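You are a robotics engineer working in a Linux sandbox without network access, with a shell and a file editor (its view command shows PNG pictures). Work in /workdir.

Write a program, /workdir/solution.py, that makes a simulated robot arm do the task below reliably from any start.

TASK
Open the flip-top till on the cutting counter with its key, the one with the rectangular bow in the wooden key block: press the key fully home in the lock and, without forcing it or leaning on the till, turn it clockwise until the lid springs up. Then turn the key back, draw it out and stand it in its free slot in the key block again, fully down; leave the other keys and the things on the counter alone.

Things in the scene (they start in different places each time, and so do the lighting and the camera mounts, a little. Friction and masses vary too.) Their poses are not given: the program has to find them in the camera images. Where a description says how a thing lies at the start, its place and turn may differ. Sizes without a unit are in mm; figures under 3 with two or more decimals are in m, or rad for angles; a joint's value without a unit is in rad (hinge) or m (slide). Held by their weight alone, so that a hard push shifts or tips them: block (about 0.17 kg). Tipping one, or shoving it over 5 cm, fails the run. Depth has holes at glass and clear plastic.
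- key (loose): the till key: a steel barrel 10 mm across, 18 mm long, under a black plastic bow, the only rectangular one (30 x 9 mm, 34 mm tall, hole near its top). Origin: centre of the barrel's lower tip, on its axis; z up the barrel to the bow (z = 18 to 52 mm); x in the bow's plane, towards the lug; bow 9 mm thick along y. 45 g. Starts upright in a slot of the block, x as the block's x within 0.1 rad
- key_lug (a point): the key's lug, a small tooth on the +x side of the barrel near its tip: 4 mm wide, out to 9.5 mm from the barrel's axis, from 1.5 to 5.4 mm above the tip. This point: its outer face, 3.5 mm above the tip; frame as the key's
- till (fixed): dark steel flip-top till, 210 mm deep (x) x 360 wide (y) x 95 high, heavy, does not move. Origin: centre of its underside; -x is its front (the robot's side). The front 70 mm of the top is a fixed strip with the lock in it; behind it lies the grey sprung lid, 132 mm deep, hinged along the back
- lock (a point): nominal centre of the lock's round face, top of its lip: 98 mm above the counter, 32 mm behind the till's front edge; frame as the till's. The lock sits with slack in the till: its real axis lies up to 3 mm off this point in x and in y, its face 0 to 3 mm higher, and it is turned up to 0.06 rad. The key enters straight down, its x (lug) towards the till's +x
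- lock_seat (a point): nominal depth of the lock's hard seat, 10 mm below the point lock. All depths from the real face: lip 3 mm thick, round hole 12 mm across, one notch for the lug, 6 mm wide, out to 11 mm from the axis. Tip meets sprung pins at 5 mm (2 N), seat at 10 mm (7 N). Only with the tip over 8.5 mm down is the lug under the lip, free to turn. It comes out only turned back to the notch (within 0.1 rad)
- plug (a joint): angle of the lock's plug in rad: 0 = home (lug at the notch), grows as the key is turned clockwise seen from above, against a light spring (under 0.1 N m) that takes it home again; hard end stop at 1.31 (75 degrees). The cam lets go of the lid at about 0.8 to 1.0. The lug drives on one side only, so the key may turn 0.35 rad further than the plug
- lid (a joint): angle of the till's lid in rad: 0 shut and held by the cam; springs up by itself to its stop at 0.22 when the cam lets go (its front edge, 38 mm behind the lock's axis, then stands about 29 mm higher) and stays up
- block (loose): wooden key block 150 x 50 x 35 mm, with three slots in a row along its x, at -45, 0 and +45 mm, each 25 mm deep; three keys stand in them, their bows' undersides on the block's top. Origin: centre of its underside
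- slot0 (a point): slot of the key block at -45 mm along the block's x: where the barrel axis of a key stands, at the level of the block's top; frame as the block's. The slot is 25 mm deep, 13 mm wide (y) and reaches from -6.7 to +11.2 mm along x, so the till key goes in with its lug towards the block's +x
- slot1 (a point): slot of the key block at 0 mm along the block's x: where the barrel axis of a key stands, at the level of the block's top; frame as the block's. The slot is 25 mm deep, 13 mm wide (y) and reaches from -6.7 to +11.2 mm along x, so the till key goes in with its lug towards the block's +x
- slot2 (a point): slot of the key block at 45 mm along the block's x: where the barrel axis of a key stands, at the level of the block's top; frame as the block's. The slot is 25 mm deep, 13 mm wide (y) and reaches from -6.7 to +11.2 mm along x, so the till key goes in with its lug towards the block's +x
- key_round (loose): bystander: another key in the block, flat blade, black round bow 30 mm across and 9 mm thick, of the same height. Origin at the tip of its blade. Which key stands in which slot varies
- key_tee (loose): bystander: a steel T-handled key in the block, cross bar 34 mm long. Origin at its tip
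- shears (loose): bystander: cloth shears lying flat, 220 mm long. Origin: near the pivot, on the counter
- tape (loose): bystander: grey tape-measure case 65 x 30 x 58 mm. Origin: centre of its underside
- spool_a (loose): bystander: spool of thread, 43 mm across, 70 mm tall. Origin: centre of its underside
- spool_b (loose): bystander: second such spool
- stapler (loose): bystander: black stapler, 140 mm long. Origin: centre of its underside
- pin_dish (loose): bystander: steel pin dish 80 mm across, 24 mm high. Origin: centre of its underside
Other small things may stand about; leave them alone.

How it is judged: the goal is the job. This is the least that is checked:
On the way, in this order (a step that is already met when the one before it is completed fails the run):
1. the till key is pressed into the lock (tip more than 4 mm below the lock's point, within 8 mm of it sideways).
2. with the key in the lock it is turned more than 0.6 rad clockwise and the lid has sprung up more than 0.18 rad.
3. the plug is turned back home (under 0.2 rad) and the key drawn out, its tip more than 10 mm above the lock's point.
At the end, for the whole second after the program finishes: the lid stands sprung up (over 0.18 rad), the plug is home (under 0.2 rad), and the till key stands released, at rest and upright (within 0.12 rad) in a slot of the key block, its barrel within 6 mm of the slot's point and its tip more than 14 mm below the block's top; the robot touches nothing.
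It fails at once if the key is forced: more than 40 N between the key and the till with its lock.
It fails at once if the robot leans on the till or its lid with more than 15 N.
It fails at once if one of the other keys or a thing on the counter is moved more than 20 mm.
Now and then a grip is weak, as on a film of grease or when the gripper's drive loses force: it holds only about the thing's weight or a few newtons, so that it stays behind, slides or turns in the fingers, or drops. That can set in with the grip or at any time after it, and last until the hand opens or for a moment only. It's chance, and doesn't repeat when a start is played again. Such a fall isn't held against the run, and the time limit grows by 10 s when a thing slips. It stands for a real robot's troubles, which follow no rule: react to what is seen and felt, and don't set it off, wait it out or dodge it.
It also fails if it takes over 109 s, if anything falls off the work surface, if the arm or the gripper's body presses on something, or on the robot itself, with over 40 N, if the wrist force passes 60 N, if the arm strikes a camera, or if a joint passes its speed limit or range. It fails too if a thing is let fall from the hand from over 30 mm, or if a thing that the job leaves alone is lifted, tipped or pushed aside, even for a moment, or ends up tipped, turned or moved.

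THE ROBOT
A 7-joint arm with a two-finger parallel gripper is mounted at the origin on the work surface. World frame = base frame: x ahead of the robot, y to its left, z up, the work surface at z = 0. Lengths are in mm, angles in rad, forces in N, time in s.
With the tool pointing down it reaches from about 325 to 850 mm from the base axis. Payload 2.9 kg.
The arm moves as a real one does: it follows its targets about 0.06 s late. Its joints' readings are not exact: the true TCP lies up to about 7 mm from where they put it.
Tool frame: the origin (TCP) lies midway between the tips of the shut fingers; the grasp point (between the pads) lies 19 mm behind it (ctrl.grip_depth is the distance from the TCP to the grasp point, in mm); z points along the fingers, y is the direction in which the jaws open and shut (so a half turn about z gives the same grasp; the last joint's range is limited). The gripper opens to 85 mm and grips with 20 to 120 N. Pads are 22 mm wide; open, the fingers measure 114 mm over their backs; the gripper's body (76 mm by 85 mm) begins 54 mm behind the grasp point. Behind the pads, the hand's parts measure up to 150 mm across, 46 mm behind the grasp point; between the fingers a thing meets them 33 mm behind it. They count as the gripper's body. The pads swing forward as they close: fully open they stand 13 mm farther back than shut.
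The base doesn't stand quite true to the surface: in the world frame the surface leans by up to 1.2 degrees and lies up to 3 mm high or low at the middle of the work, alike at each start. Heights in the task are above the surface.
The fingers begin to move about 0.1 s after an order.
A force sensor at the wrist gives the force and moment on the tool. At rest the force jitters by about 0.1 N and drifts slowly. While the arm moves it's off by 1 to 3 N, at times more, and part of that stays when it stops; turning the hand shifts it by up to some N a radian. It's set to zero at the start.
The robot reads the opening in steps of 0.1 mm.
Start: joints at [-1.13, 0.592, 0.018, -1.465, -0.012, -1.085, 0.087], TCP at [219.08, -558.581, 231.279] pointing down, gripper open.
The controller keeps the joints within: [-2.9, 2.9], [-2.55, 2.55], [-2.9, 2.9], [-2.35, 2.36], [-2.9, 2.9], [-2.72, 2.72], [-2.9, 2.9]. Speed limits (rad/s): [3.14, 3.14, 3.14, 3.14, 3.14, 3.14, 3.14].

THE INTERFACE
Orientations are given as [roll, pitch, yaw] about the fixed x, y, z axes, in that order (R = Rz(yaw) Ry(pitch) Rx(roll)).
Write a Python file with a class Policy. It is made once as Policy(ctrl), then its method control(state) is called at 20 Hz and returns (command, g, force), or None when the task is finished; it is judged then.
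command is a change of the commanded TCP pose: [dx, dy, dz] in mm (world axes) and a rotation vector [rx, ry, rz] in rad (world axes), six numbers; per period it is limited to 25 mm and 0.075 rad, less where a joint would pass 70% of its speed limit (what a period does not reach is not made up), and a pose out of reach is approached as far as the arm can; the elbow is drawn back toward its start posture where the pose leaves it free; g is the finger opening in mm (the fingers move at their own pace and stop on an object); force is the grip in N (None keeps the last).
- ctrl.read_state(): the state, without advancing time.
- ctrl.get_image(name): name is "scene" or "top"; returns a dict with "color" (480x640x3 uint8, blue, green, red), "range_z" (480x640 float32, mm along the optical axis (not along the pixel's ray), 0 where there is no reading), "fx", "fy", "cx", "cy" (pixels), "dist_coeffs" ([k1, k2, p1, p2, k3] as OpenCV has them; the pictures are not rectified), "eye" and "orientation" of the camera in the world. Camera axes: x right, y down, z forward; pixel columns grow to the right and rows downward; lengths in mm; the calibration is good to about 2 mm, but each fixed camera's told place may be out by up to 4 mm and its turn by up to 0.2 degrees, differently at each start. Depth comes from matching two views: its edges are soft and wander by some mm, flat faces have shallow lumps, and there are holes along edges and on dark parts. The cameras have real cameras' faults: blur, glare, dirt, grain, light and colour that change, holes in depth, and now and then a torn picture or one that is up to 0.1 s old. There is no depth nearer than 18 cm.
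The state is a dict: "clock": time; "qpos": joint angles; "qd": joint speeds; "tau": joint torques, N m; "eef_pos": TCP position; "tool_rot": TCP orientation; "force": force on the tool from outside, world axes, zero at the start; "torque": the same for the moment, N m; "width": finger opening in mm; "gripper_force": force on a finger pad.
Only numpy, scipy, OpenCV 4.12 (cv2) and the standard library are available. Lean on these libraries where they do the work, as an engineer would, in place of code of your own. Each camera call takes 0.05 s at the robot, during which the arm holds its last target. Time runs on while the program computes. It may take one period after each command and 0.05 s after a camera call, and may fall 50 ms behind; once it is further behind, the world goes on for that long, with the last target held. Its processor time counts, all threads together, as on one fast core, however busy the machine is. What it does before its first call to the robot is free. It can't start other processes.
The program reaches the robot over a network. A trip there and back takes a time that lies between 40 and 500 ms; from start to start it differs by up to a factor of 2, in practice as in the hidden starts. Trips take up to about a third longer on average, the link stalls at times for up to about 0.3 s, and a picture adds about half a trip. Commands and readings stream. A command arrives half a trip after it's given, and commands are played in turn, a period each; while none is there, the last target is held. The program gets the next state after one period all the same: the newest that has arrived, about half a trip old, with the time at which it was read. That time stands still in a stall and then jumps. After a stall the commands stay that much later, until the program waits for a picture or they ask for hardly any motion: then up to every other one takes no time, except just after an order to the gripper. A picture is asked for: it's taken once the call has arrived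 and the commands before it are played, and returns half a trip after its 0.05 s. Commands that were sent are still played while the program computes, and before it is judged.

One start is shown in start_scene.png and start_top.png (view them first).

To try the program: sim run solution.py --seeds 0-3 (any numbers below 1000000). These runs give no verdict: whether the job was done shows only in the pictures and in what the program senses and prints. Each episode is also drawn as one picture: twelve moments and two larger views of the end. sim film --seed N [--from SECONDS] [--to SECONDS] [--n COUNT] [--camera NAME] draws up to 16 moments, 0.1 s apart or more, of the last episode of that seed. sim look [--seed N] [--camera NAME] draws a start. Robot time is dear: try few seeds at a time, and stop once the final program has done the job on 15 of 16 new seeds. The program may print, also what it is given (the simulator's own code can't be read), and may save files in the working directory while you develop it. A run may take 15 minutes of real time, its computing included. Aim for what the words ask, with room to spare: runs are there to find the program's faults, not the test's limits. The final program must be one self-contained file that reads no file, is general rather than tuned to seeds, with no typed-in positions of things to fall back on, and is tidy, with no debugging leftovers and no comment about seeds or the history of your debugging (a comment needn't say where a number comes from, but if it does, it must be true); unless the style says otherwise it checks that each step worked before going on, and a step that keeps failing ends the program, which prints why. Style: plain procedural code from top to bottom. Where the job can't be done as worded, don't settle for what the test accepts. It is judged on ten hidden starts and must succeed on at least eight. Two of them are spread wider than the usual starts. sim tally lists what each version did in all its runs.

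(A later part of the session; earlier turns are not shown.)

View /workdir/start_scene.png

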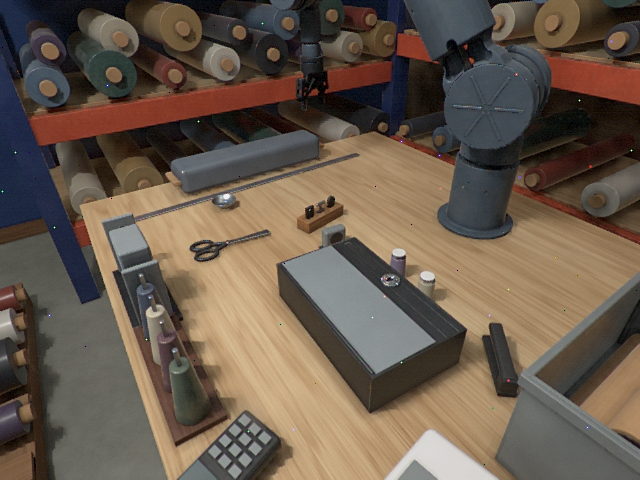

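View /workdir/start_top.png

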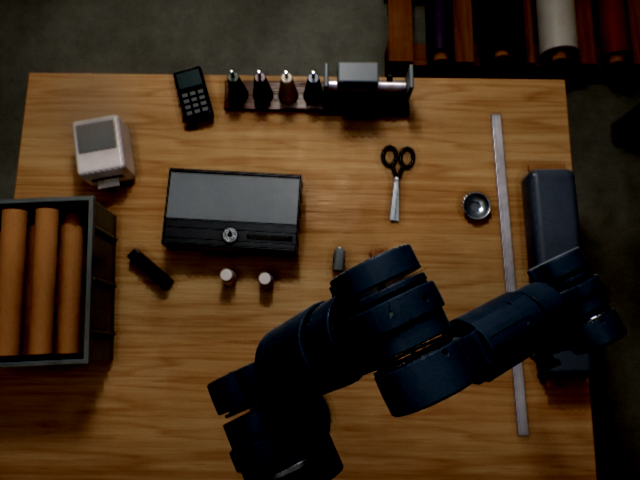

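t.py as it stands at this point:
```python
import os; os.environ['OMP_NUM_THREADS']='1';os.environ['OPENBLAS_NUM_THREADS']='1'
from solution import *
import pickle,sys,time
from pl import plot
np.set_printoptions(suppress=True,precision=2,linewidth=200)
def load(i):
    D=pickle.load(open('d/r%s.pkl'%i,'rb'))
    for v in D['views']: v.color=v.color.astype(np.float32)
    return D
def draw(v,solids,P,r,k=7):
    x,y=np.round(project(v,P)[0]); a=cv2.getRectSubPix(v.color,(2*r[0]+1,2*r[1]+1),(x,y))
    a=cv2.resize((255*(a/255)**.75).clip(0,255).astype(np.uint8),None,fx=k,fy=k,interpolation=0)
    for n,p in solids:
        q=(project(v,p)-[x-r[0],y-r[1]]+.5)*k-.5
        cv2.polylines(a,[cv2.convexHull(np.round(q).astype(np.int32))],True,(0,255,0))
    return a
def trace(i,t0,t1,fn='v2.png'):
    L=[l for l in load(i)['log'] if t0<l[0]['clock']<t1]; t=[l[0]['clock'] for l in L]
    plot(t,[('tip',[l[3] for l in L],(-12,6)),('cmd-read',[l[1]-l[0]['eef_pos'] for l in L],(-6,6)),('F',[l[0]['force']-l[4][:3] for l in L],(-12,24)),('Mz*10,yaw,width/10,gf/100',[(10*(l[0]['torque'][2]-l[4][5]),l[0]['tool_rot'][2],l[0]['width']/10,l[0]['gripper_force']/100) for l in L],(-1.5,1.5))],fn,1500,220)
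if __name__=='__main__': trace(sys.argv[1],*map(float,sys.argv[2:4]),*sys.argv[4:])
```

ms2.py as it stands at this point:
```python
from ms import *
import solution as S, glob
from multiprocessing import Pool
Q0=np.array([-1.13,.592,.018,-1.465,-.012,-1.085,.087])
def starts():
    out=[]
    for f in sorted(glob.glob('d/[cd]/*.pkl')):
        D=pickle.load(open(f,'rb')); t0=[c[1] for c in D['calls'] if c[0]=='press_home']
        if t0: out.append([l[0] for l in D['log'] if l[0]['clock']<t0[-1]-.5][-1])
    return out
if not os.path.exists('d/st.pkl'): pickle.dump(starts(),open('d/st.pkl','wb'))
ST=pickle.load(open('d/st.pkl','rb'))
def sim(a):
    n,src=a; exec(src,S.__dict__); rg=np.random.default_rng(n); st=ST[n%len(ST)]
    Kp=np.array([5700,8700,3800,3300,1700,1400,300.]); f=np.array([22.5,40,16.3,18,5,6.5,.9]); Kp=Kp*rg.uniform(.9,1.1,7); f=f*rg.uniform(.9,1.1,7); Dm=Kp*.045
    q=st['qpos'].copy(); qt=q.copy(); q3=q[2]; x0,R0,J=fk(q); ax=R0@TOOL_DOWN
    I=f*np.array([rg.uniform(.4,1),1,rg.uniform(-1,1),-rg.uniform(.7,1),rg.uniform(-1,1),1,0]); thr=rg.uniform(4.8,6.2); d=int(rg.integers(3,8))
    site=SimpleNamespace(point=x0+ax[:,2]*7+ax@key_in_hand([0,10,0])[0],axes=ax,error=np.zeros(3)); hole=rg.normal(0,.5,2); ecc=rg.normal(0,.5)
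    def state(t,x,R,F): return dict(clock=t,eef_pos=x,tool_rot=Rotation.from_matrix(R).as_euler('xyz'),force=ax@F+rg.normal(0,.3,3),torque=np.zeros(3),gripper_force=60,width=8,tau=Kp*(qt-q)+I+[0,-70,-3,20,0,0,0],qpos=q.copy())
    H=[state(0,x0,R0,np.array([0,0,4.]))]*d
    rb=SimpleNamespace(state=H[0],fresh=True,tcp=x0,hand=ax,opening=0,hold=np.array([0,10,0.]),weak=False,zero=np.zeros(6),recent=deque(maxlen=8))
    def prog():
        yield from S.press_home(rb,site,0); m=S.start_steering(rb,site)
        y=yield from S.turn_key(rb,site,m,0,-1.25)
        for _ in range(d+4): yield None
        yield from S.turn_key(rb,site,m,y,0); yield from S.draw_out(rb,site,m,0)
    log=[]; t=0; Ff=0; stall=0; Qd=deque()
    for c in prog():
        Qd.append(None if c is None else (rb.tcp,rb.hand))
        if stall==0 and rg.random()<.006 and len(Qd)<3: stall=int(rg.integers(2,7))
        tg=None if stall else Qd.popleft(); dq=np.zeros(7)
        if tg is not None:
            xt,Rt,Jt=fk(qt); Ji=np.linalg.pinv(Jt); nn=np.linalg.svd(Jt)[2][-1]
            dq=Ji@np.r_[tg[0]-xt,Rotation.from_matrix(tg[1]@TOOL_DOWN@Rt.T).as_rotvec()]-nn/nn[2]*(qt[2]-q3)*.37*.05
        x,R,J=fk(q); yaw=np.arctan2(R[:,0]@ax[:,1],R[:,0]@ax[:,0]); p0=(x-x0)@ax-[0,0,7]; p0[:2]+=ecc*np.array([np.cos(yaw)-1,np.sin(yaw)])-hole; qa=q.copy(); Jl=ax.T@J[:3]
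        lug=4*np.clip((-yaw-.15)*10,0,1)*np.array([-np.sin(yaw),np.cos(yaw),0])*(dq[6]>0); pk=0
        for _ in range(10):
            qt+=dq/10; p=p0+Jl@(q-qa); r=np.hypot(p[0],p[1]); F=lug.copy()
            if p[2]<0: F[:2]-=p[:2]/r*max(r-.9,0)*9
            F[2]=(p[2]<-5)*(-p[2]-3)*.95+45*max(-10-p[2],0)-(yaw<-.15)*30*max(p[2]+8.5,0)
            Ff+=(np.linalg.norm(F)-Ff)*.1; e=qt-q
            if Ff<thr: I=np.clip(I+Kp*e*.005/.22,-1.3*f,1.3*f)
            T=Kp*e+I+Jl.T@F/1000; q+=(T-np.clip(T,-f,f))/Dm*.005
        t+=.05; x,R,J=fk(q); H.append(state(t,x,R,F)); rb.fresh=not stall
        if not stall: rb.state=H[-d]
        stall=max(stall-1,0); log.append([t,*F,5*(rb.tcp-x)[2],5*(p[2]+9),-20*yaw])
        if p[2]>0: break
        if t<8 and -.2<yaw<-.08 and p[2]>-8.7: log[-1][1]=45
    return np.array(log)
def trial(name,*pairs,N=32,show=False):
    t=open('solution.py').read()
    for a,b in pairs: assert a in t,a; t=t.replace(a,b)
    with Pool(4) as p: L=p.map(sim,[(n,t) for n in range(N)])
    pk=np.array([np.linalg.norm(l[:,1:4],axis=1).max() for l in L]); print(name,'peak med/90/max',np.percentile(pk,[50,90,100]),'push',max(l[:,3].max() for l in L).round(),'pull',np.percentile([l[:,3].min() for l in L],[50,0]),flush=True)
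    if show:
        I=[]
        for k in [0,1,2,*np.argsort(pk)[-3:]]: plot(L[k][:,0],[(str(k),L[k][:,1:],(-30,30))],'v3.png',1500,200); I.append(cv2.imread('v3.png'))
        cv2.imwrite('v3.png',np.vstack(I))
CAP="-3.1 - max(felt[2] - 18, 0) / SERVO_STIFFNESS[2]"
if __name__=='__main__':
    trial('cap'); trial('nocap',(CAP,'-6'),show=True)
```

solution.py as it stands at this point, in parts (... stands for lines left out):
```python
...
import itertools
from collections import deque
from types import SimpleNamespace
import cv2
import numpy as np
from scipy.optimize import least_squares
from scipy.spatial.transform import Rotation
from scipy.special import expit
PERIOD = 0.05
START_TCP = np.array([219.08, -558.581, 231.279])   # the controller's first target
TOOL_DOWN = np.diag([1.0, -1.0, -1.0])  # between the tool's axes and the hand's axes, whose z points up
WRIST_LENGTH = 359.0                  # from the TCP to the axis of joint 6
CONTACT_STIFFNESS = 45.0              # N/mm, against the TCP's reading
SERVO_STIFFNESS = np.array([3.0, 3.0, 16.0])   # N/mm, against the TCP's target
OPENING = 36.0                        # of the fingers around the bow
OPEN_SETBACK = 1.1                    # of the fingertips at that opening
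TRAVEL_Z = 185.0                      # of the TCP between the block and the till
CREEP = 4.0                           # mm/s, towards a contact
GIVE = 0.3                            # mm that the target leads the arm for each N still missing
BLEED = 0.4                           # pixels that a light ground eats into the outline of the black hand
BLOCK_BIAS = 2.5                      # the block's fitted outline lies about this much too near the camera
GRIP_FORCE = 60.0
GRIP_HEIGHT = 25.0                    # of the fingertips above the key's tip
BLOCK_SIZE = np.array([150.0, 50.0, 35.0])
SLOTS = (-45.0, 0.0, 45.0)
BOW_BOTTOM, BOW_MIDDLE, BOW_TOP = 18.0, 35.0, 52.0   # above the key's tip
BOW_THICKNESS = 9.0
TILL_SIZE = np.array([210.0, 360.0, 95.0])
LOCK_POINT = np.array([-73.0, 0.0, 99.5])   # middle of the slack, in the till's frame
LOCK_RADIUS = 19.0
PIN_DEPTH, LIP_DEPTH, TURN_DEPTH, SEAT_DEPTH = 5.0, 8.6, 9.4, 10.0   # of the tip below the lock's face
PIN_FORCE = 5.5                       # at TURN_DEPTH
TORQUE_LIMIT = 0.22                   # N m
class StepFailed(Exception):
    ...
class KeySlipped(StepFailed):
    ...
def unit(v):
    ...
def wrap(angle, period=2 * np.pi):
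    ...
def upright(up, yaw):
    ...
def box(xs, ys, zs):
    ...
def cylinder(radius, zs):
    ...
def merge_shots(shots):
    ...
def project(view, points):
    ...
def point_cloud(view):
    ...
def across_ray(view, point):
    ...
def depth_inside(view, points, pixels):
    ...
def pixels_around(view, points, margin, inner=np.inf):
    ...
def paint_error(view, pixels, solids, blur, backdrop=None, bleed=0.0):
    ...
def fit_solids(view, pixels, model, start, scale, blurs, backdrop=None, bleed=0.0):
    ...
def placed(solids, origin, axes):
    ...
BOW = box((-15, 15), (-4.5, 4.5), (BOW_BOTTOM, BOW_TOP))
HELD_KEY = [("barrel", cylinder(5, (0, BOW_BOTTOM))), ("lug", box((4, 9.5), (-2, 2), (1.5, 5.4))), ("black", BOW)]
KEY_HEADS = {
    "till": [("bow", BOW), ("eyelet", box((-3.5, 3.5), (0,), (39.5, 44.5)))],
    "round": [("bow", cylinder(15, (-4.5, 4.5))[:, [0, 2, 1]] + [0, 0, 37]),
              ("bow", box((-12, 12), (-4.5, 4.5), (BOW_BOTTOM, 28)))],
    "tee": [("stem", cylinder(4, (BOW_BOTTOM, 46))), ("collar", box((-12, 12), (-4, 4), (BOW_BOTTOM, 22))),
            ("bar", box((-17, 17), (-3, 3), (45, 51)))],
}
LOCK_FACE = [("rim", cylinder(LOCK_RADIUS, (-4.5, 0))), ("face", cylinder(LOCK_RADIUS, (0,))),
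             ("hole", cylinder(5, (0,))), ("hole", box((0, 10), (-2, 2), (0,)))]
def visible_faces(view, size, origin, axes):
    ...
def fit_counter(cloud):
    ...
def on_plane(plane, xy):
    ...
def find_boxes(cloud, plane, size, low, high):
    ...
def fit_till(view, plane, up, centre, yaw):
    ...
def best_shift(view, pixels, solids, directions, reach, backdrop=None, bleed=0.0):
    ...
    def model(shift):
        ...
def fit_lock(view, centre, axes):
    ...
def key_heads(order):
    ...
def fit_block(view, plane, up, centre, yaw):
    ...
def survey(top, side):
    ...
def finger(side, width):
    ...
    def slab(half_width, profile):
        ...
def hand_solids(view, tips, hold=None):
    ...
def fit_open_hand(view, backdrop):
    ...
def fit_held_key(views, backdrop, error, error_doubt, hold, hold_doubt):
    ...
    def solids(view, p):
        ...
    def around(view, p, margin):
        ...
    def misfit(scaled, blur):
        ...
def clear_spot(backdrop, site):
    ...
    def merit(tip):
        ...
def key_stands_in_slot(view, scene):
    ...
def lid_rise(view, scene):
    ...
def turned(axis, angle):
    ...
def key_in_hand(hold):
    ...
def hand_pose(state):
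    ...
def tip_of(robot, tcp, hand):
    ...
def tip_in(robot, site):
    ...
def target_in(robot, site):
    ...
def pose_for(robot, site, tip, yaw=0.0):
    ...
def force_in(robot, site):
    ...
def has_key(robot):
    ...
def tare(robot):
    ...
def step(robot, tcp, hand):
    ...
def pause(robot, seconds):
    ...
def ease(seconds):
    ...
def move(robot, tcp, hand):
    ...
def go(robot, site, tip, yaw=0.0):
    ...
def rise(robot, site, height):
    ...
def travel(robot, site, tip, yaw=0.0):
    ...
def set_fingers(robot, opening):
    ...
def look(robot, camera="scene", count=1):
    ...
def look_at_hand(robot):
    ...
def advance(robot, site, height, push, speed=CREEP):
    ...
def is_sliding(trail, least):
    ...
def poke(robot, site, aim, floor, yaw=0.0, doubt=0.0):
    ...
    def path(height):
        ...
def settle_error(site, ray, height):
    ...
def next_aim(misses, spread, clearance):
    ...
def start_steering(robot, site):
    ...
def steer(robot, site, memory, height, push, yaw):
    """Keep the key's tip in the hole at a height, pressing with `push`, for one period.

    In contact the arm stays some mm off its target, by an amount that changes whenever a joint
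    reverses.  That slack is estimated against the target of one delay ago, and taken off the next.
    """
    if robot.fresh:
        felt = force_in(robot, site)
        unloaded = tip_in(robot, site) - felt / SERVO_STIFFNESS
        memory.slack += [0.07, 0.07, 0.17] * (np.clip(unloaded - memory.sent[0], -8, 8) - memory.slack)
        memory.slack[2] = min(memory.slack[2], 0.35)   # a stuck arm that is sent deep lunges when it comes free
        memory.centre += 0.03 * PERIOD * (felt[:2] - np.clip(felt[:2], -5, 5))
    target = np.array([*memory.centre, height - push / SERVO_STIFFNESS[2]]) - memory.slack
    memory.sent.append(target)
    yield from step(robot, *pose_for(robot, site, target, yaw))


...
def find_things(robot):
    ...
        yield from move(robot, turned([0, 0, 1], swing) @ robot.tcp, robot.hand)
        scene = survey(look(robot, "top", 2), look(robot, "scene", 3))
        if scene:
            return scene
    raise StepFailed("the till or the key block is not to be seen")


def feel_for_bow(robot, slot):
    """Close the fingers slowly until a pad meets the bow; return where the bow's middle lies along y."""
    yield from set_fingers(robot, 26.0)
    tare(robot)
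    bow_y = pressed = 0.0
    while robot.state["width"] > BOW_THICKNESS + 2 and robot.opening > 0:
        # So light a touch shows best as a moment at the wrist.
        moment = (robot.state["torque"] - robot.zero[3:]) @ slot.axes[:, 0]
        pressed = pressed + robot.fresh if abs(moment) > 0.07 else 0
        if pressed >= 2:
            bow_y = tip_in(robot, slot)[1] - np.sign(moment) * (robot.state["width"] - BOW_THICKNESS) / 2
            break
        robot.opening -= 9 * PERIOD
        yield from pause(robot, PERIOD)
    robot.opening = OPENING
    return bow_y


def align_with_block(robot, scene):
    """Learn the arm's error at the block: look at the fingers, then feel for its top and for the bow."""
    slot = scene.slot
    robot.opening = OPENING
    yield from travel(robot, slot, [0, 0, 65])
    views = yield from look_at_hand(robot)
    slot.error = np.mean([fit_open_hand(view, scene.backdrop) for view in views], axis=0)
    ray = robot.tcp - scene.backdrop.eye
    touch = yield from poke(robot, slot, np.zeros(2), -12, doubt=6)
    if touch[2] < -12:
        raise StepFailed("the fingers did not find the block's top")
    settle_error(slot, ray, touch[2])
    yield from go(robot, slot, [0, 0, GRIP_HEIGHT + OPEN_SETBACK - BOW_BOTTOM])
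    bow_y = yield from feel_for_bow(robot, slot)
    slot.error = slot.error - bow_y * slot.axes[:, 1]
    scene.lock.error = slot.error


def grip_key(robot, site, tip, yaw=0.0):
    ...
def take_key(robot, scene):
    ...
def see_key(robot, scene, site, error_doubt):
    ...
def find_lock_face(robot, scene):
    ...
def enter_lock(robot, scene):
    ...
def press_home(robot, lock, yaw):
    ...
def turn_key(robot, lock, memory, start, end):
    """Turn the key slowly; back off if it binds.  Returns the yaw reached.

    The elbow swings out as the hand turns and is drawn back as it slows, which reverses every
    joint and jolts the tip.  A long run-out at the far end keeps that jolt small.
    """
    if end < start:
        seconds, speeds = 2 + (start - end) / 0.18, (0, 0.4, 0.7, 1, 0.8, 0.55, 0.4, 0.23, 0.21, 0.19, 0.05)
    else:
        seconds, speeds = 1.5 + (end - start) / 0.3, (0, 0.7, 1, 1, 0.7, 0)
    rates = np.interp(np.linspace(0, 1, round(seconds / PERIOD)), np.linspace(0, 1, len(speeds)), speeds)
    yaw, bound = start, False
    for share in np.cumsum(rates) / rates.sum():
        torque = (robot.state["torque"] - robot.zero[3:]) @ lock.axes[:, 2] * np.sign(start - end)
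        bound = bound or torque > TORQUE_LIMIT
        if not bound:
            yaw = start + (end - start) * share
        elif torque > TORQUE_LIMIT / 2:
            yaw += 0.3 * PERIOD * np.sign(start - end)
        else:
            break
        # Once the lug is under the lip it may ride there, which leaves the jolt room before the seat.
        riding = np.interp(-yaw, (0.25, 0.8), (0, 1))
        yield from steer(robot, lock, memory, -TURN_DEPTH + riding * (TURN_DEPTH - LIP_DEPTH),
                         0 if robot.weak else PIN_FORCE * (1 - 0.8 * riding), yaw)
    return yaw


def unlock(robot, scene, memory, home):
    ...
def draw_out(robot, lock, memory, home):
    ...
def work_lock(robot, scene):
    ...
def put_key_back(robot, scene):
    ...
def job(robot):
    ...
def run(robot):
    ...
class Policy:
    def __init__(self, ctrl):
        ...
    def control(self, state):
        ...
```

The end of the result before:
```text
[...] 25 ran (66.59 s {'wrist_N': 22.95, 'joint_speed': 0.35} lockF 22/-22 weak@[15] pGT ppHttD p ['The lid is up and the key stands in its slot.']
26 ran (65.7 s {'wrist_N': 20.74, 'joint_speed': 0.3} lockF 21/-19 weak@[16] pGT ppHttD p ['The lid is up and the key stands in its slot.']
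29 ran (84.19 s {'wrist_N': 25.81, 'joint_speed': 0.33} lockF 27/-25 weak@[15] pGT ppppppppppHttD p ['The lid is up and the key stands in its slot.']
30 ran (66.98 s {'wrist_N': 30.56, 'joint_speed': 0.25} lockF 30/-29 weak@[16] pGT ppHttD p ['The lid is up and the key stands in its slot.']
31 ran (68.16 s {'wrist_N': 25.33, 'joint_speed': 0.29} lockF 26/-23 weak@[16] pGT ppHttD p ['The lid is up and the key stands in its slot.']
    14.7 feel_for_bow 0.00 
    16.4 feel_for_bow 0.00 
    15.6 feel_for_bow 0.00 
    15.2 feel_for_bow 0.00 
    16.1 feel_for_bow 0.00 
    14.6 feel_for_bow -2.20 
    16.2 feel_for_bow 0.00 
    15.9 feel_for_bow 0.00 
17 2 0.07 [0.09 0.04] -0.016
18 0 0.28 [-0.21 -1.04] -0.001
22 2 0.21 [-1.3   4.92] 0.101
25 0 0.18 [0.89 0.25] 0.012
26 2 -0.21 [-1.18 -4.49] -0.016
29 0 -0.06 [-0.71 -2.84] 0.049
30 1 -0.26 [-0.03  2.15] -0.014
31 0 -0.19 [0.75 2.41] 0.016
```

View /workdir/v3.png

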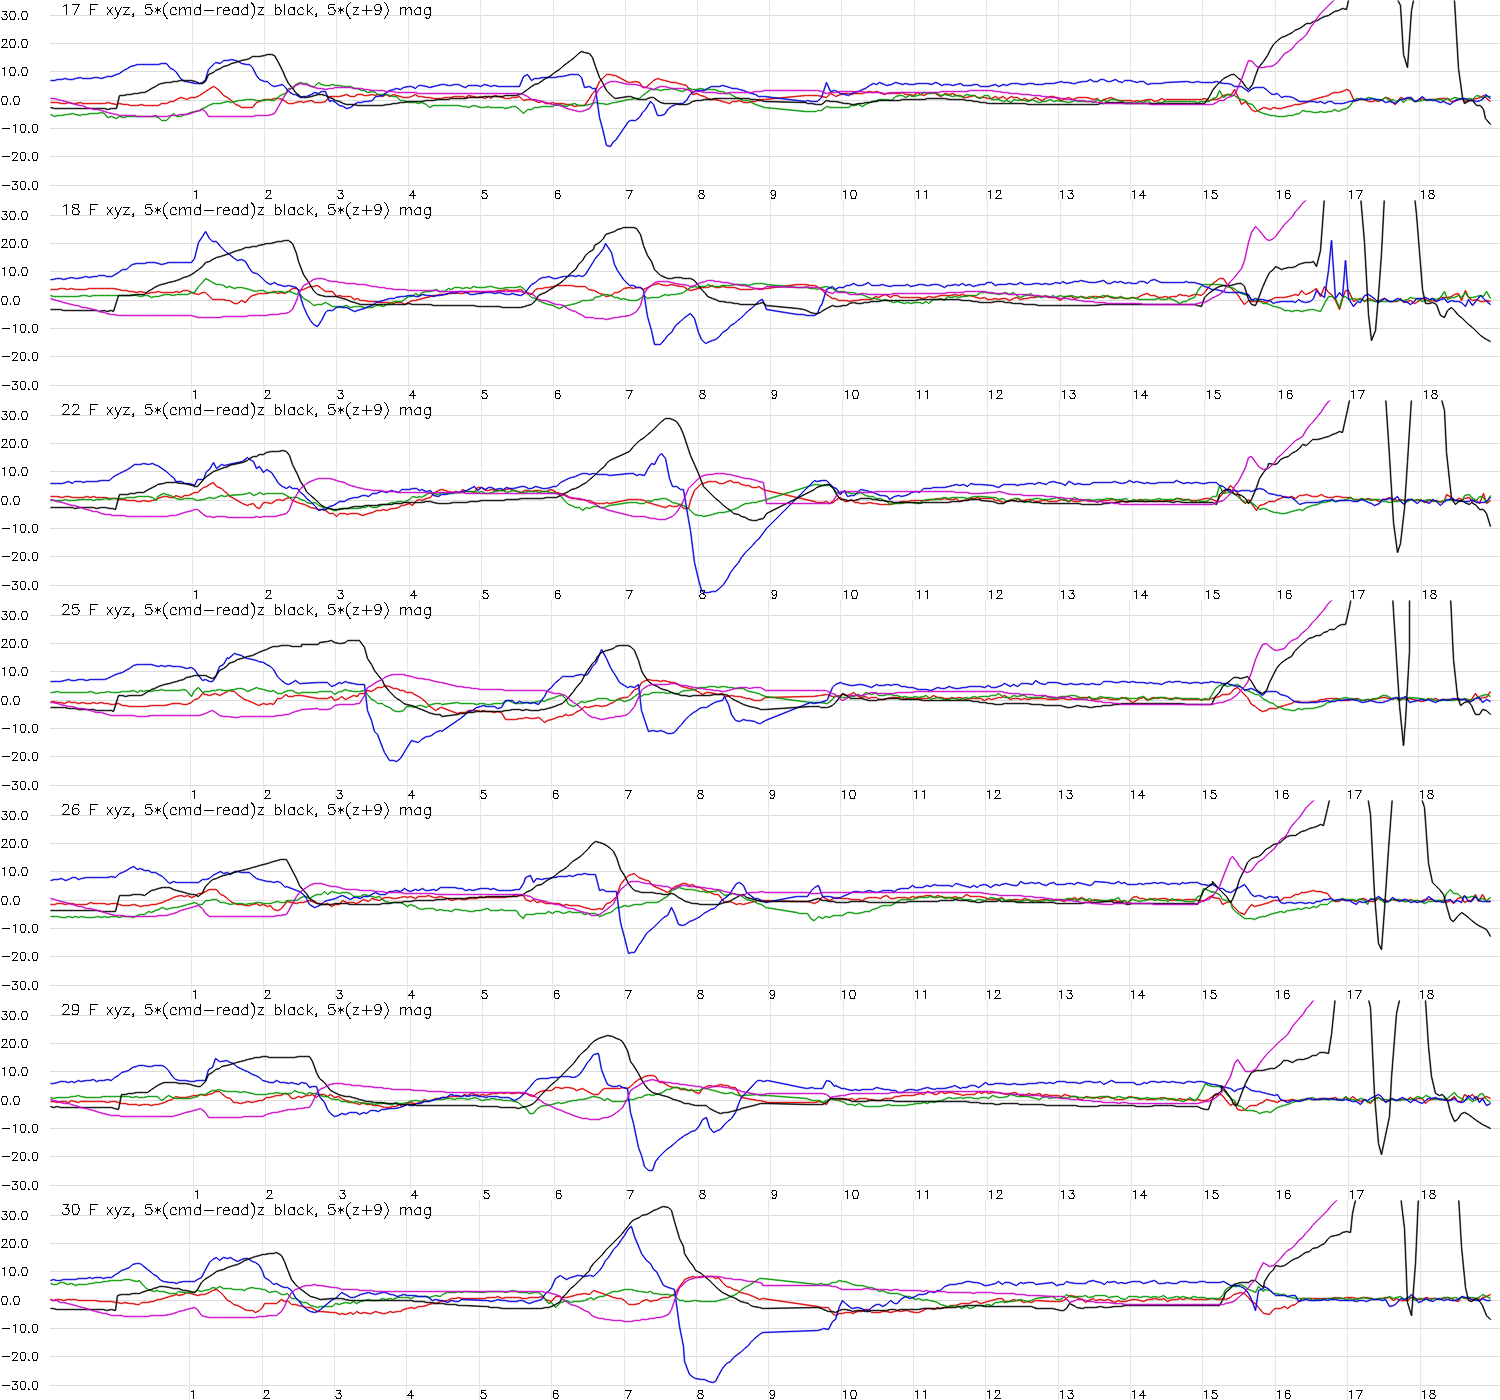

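```bash
cd /workdir; mkdir -p d/e; for i in 17 18 22 25 26 29 30 31; do cp d/r$i.pkl d/e; done; cat > v4.py <<'E'
from t import *
I=[]
for i in sys.argv[1:]:
    D=load(i); t0=[c[1] for c in D['calls'] if c[0]=='feel_for_bow'][-1]; ax=D['scene'].slot.axes
    L=[l for l in D['log'] if t0-4<l[0]['clock']<t0+5]
    plot([l[0]['clock']-t0 for l in L],[(i+' Mx*100, Fy*10, width, gf, tipy*5',[[100*(l[0]['torque']-l[4][3:])@ax[:,0],10*(l[0]['force']-l[4][:3])@ax[:,1],l[0]['width'],l[0]['gripper_force'],5*l[3][1]] for l in L],(-30,30))],'v3.png',1500,220); I.append(cv2.imread('v3.png'))
t0=[c[1] for c in load(18)['calls'] if c[0]=='press_home'][-1]; trace(18,t0+14.5,t0+19,'v3.png')
cv2.imwrite('v4.png',np.vstack(I+[cv2.imread('v3.png')[:660]]))
E
python3 v4.py 22 26 29 17; grep -A24 "seed 29: " log.txt | cut -c1-100
python3 - <<'E'
t=open('ms2.py').read()
t=t.replace("T=Kp*e+I+Jl.T@F/1000; q+=(T-np.clip(T,-f,f))/Dm*.005","T=Kp*e+I+Jl.T@F/1000; fs=f*(1+.14*np.exp(-abs(v)/.003)); v=(T-np.clip(T,-fs,fs))/Dm; q+=v*.005")
t=t.replace("Ff=0;","Ff=0; v=np.zeros(7); fr=0; pz=-7;")
t=t.replace("            Ff+=","            mu=.5+.6*np.hypot(*lug[:2]); fr=min(max(fr-30*(p[2]-pz),-mu),mu); pz=p[2]; F[2]+=fr\n            Ff+=")
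open('ms2.py','w').write(t)
E
cat > ms5.py <<'E'
from ms2 import *
def B(A,a,b,c,d,cap=0):
    return [("    for share in np.cumsum(rates) / rates.sum():","    for share,bump in zip(np.cumsum(rates) / rates.sum(),np.interp(np.linspace(0,1,len(rates)),%s,(0,%s,%s,0))*(end<start)):"%((a,b,c,d),A,A)),("-TURN_DEPTH + riding *","bump-TURN_DEPTH + riding *"),("    memory.sent.append(target)","    if yaw<-.2: target[2]=min(target[2],%s)\n    memory.sent.append(target)"%cap)]
if __name__=='__main__':
  trial('new',N=64)
  for k in [(0,.1,.2,.3,.4,-5.5),(0,.1,.2,.3,.4,-6),(0,.1,.2,.3,.4,-6.5)]+[(A,a,a+.04,c,c+.05) for A in(.4,.8,1.3) for a,c in((.45,.6),(.5,.6),(.5,.68),(.55,.65))]: trial(k,*B(*k),N=64)
E
python3 ms5.py
```

View /workdir/v4.png

```text
seed 29: ran (84.19 s, 1.32 s of it while the program computed)
  peaks (forces smoothed over 0.04 s; joint_speed as a share of its limit): {'wrist_N': 25.81, 'join
  printed:
    2.8 survey ns lock [507.61 103.68 102.31] slot [ 371.2  -361.17   29.25]
    11.6 poke [-0.03 -0.01  0.61] 
    11.6 settle_error None [-0.65 -0.24 -2.21]
    14.6 feel_for_bow -2.20 
    16.0 grip_key None 
    19.3 take_key None 
    24.0 fit_held_key ([ 2.95 -3.61  0.43], [ 1.35  9.96 -0.  ], 176234.10) 
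    24.0 fit_held_key ([ 2.95 -3.57  0.39], [ 1.42 10.05 -0.  ], 175653.84) 
    26.2 poke [-5.59  4.41  4.2 ] 
    26.2 settle_error None [-1.35 -8.29 -3.84]
    28.4 poke [0.29 0.43 0.01] 
    31.0 poke [-0.46 -1.35 -0.35] 
    33.5 poke [-0.39 -0.35 -0.11] 
    36.0 poke [1.24 1.35 0.01] 
    38.5 poke [ 1.16 -0.42 -0.05] 
    41.1 poke [0.29 1.24 0.01] 
    43.8 poke [-1.25 -0.92 -0.38] 
    46.1 poke [-0.92  0.35 -0.02] 
    49.5 poke [-1.46 -2.22 -3.71] 
    52.0 press_home True tip [ -1.29  -2.28 -10.14] F [-1.24  1.21  9.57]
    61.0 turn_key -1.25 tip [-0.13 -2.44 -8.63] F [-0.99  1.55  6.97]
    61.5 lid_rise 17.29 
new peak med/90/max [22.26 25.53 29.21] push 28.0 pull [-10.99 -23.23]
(0, 0.1, 0.2, 0.3, 0.4, -5.5) peak med/90/max [22.26 25.36 29.21] push 28.0 pull [-11.06 -23.23]
(0, 0.1, 0.2, 0.3, 0.4, -6) peak med/90/max [22.59 26.46 35.84] push 33.0 pull [-11.02 -31.32]
(0, 0.1, 0.2, 0.3, 0.4, -6.5) peak med/90/max [22.84 48.46 57.32] push 56.0 pull [ -9.31 -25.89]
(0.4, 0.45, 0.49, 0.6, 0.65) peak med/90/max [22.15 25.36 29.26] push 29.0 pull [-10.56 -24.45]
(0.4, 0.5, 0.54, 0.6, 0.65) peak med/90/max [22.04 25.36 29.21] push 28.0 pull [-10.71 -25.11]
(0.4, 0.5, 0.54, 0.68, 0.7300000000000001) peak med/90/max [22.26 25.36 29.21] push 28.0 pull [-11.5  -24.16]
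(0.4, 0.55, 0.5900000000000001, 0.65, 0.7000000000000001) peak med/90/max [22.13 25.33 29.21] push 28.0 pull [-11.01 -22.07]
(0.8, 0.45, 0.49, 0.6, 0.65) peak med/90/max [22.11 25.29 29.21] push 28.0 pull [-12.18 -24.54]
(0.8, 0.5, 0.54, 0.6, 0.65) peak med/90/max [22.15 25.53 30.3 ] push 29.0 pull [-12.42 -24.56]
(0.8, 0.5, 0.54, 0.68, 0.7300000000000001) peak med/90/max [22.45 25.53 32.65] push 28.0 pull [-16.15 -31.5 ]
(0.8, 0.55, 0.5900000000000001, 0.65, 0.7000000000000001) peak med/90/max [22.19 25.06 29.21] push 28.0 pull [-11.47 -21.55]
(1.3, 0.45, 0.49, 0.6, 0.65) peak med/90/max [22.04 25.06 29.21] push 28.0 pull [-15.18 -23.42]
(1.3, 0.5, 0.54, 0.6, 0.65) peak med/90/max [22.36 25.53 32.89] push 28.0 pull [-15.05 -32.23]
(1.3, 0.5, 0.54, 0.68, 0.7300000000000001) peak med/90/max [24.08 29.9  42.3 ] push 28.0 pull [-19.9  -41.76]
(1.3, 0.55, 0.5900000000000001, 0.65, 0.7000000000000001) peak med/90/max [22.36 25.36 29.21] push 28.0 pull [-14.45 -27.31]
```

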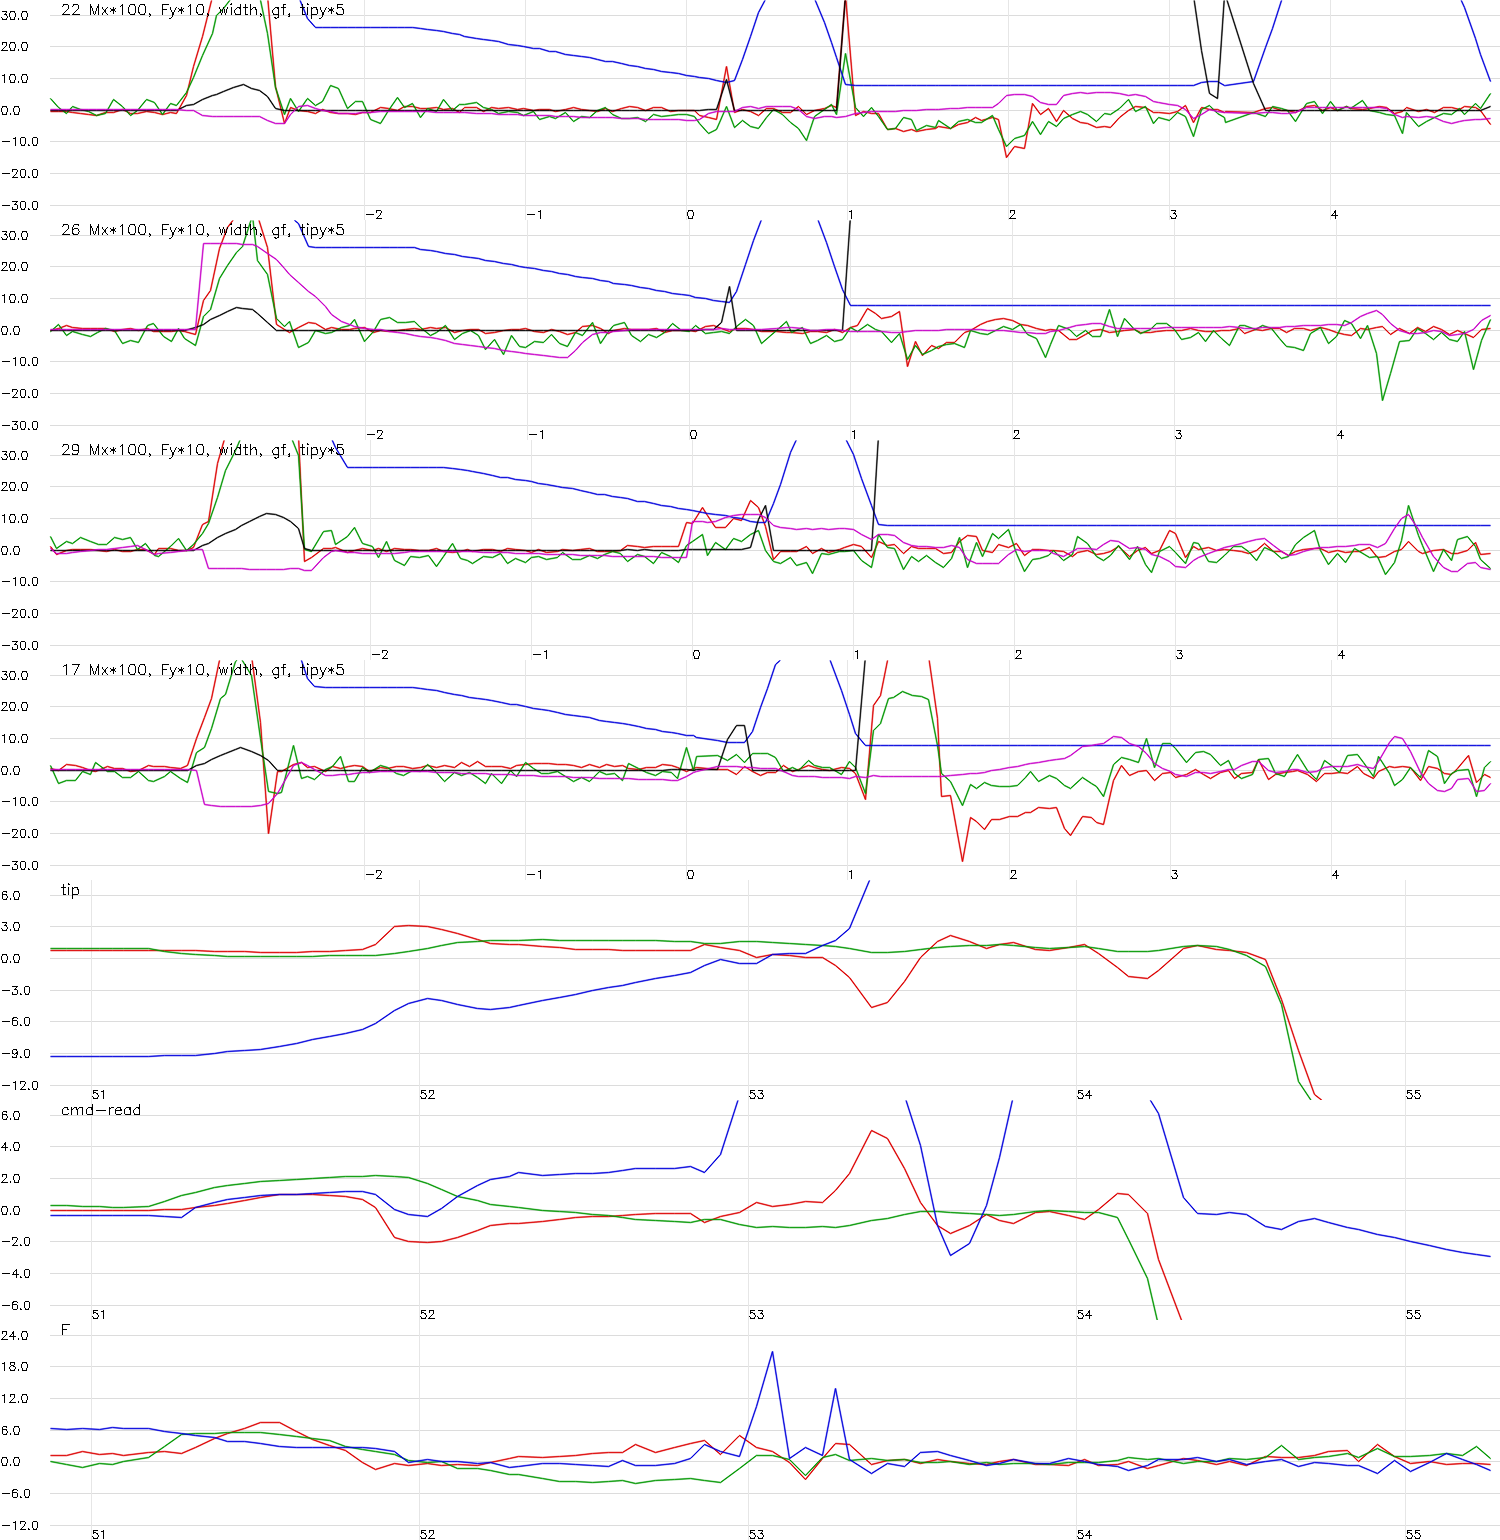

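```bash
cd /workdir; cat > v4.py <<'E'
from ms2 import *
A=[]
for i in(22,26):
    D=load(i); sc=D['scene']; A+=[draw(v,[],sc.slot.point-45*sc.slot.axes[:,0],(30,20),6) for v in(sc.backdrop,D['views'][-1])]
I=[cv2.resize(np.hstack(A),(1500,250))]
for i in(22,30):
    D=load(i); t0=[c[1] for c in D['calls'] if c[0]=='press_home'][-1]; L=[l for l in D['log'] if t0+4<l[0]['clock']<t0+9]; t=[l[0]['clock']-t0 for l in L]; tau=np.array([l[0]['tau'] for l in L])
    plot(t,[('F',[[*(l[0]['force']-l[4][:3]),5*(l[1]-l[0]['eef_pos'])[2],5*(l[3][2]+9),*5*(l[1]-l[0]['eef_pos'])[:2]] for l in L],(-30,30)),('tau',tau-tau[0],(-105,45)),('qd',[l[0]['qd'][:6]*1000 for l in L],(-30,30))],'v3.png',1500,200); I.append(cv2.imread('v3.png'))
cv2.imwrite('v4.png',np.vstack(I)); trial('x',show=True)
E
python3 v4.py
```

View /workdir/v4.png

View /workdir/v3.png

```text
x peak med/90/max [22.17 25.3  27.67] push 27.0 pull [-10.82 -23.23]
```

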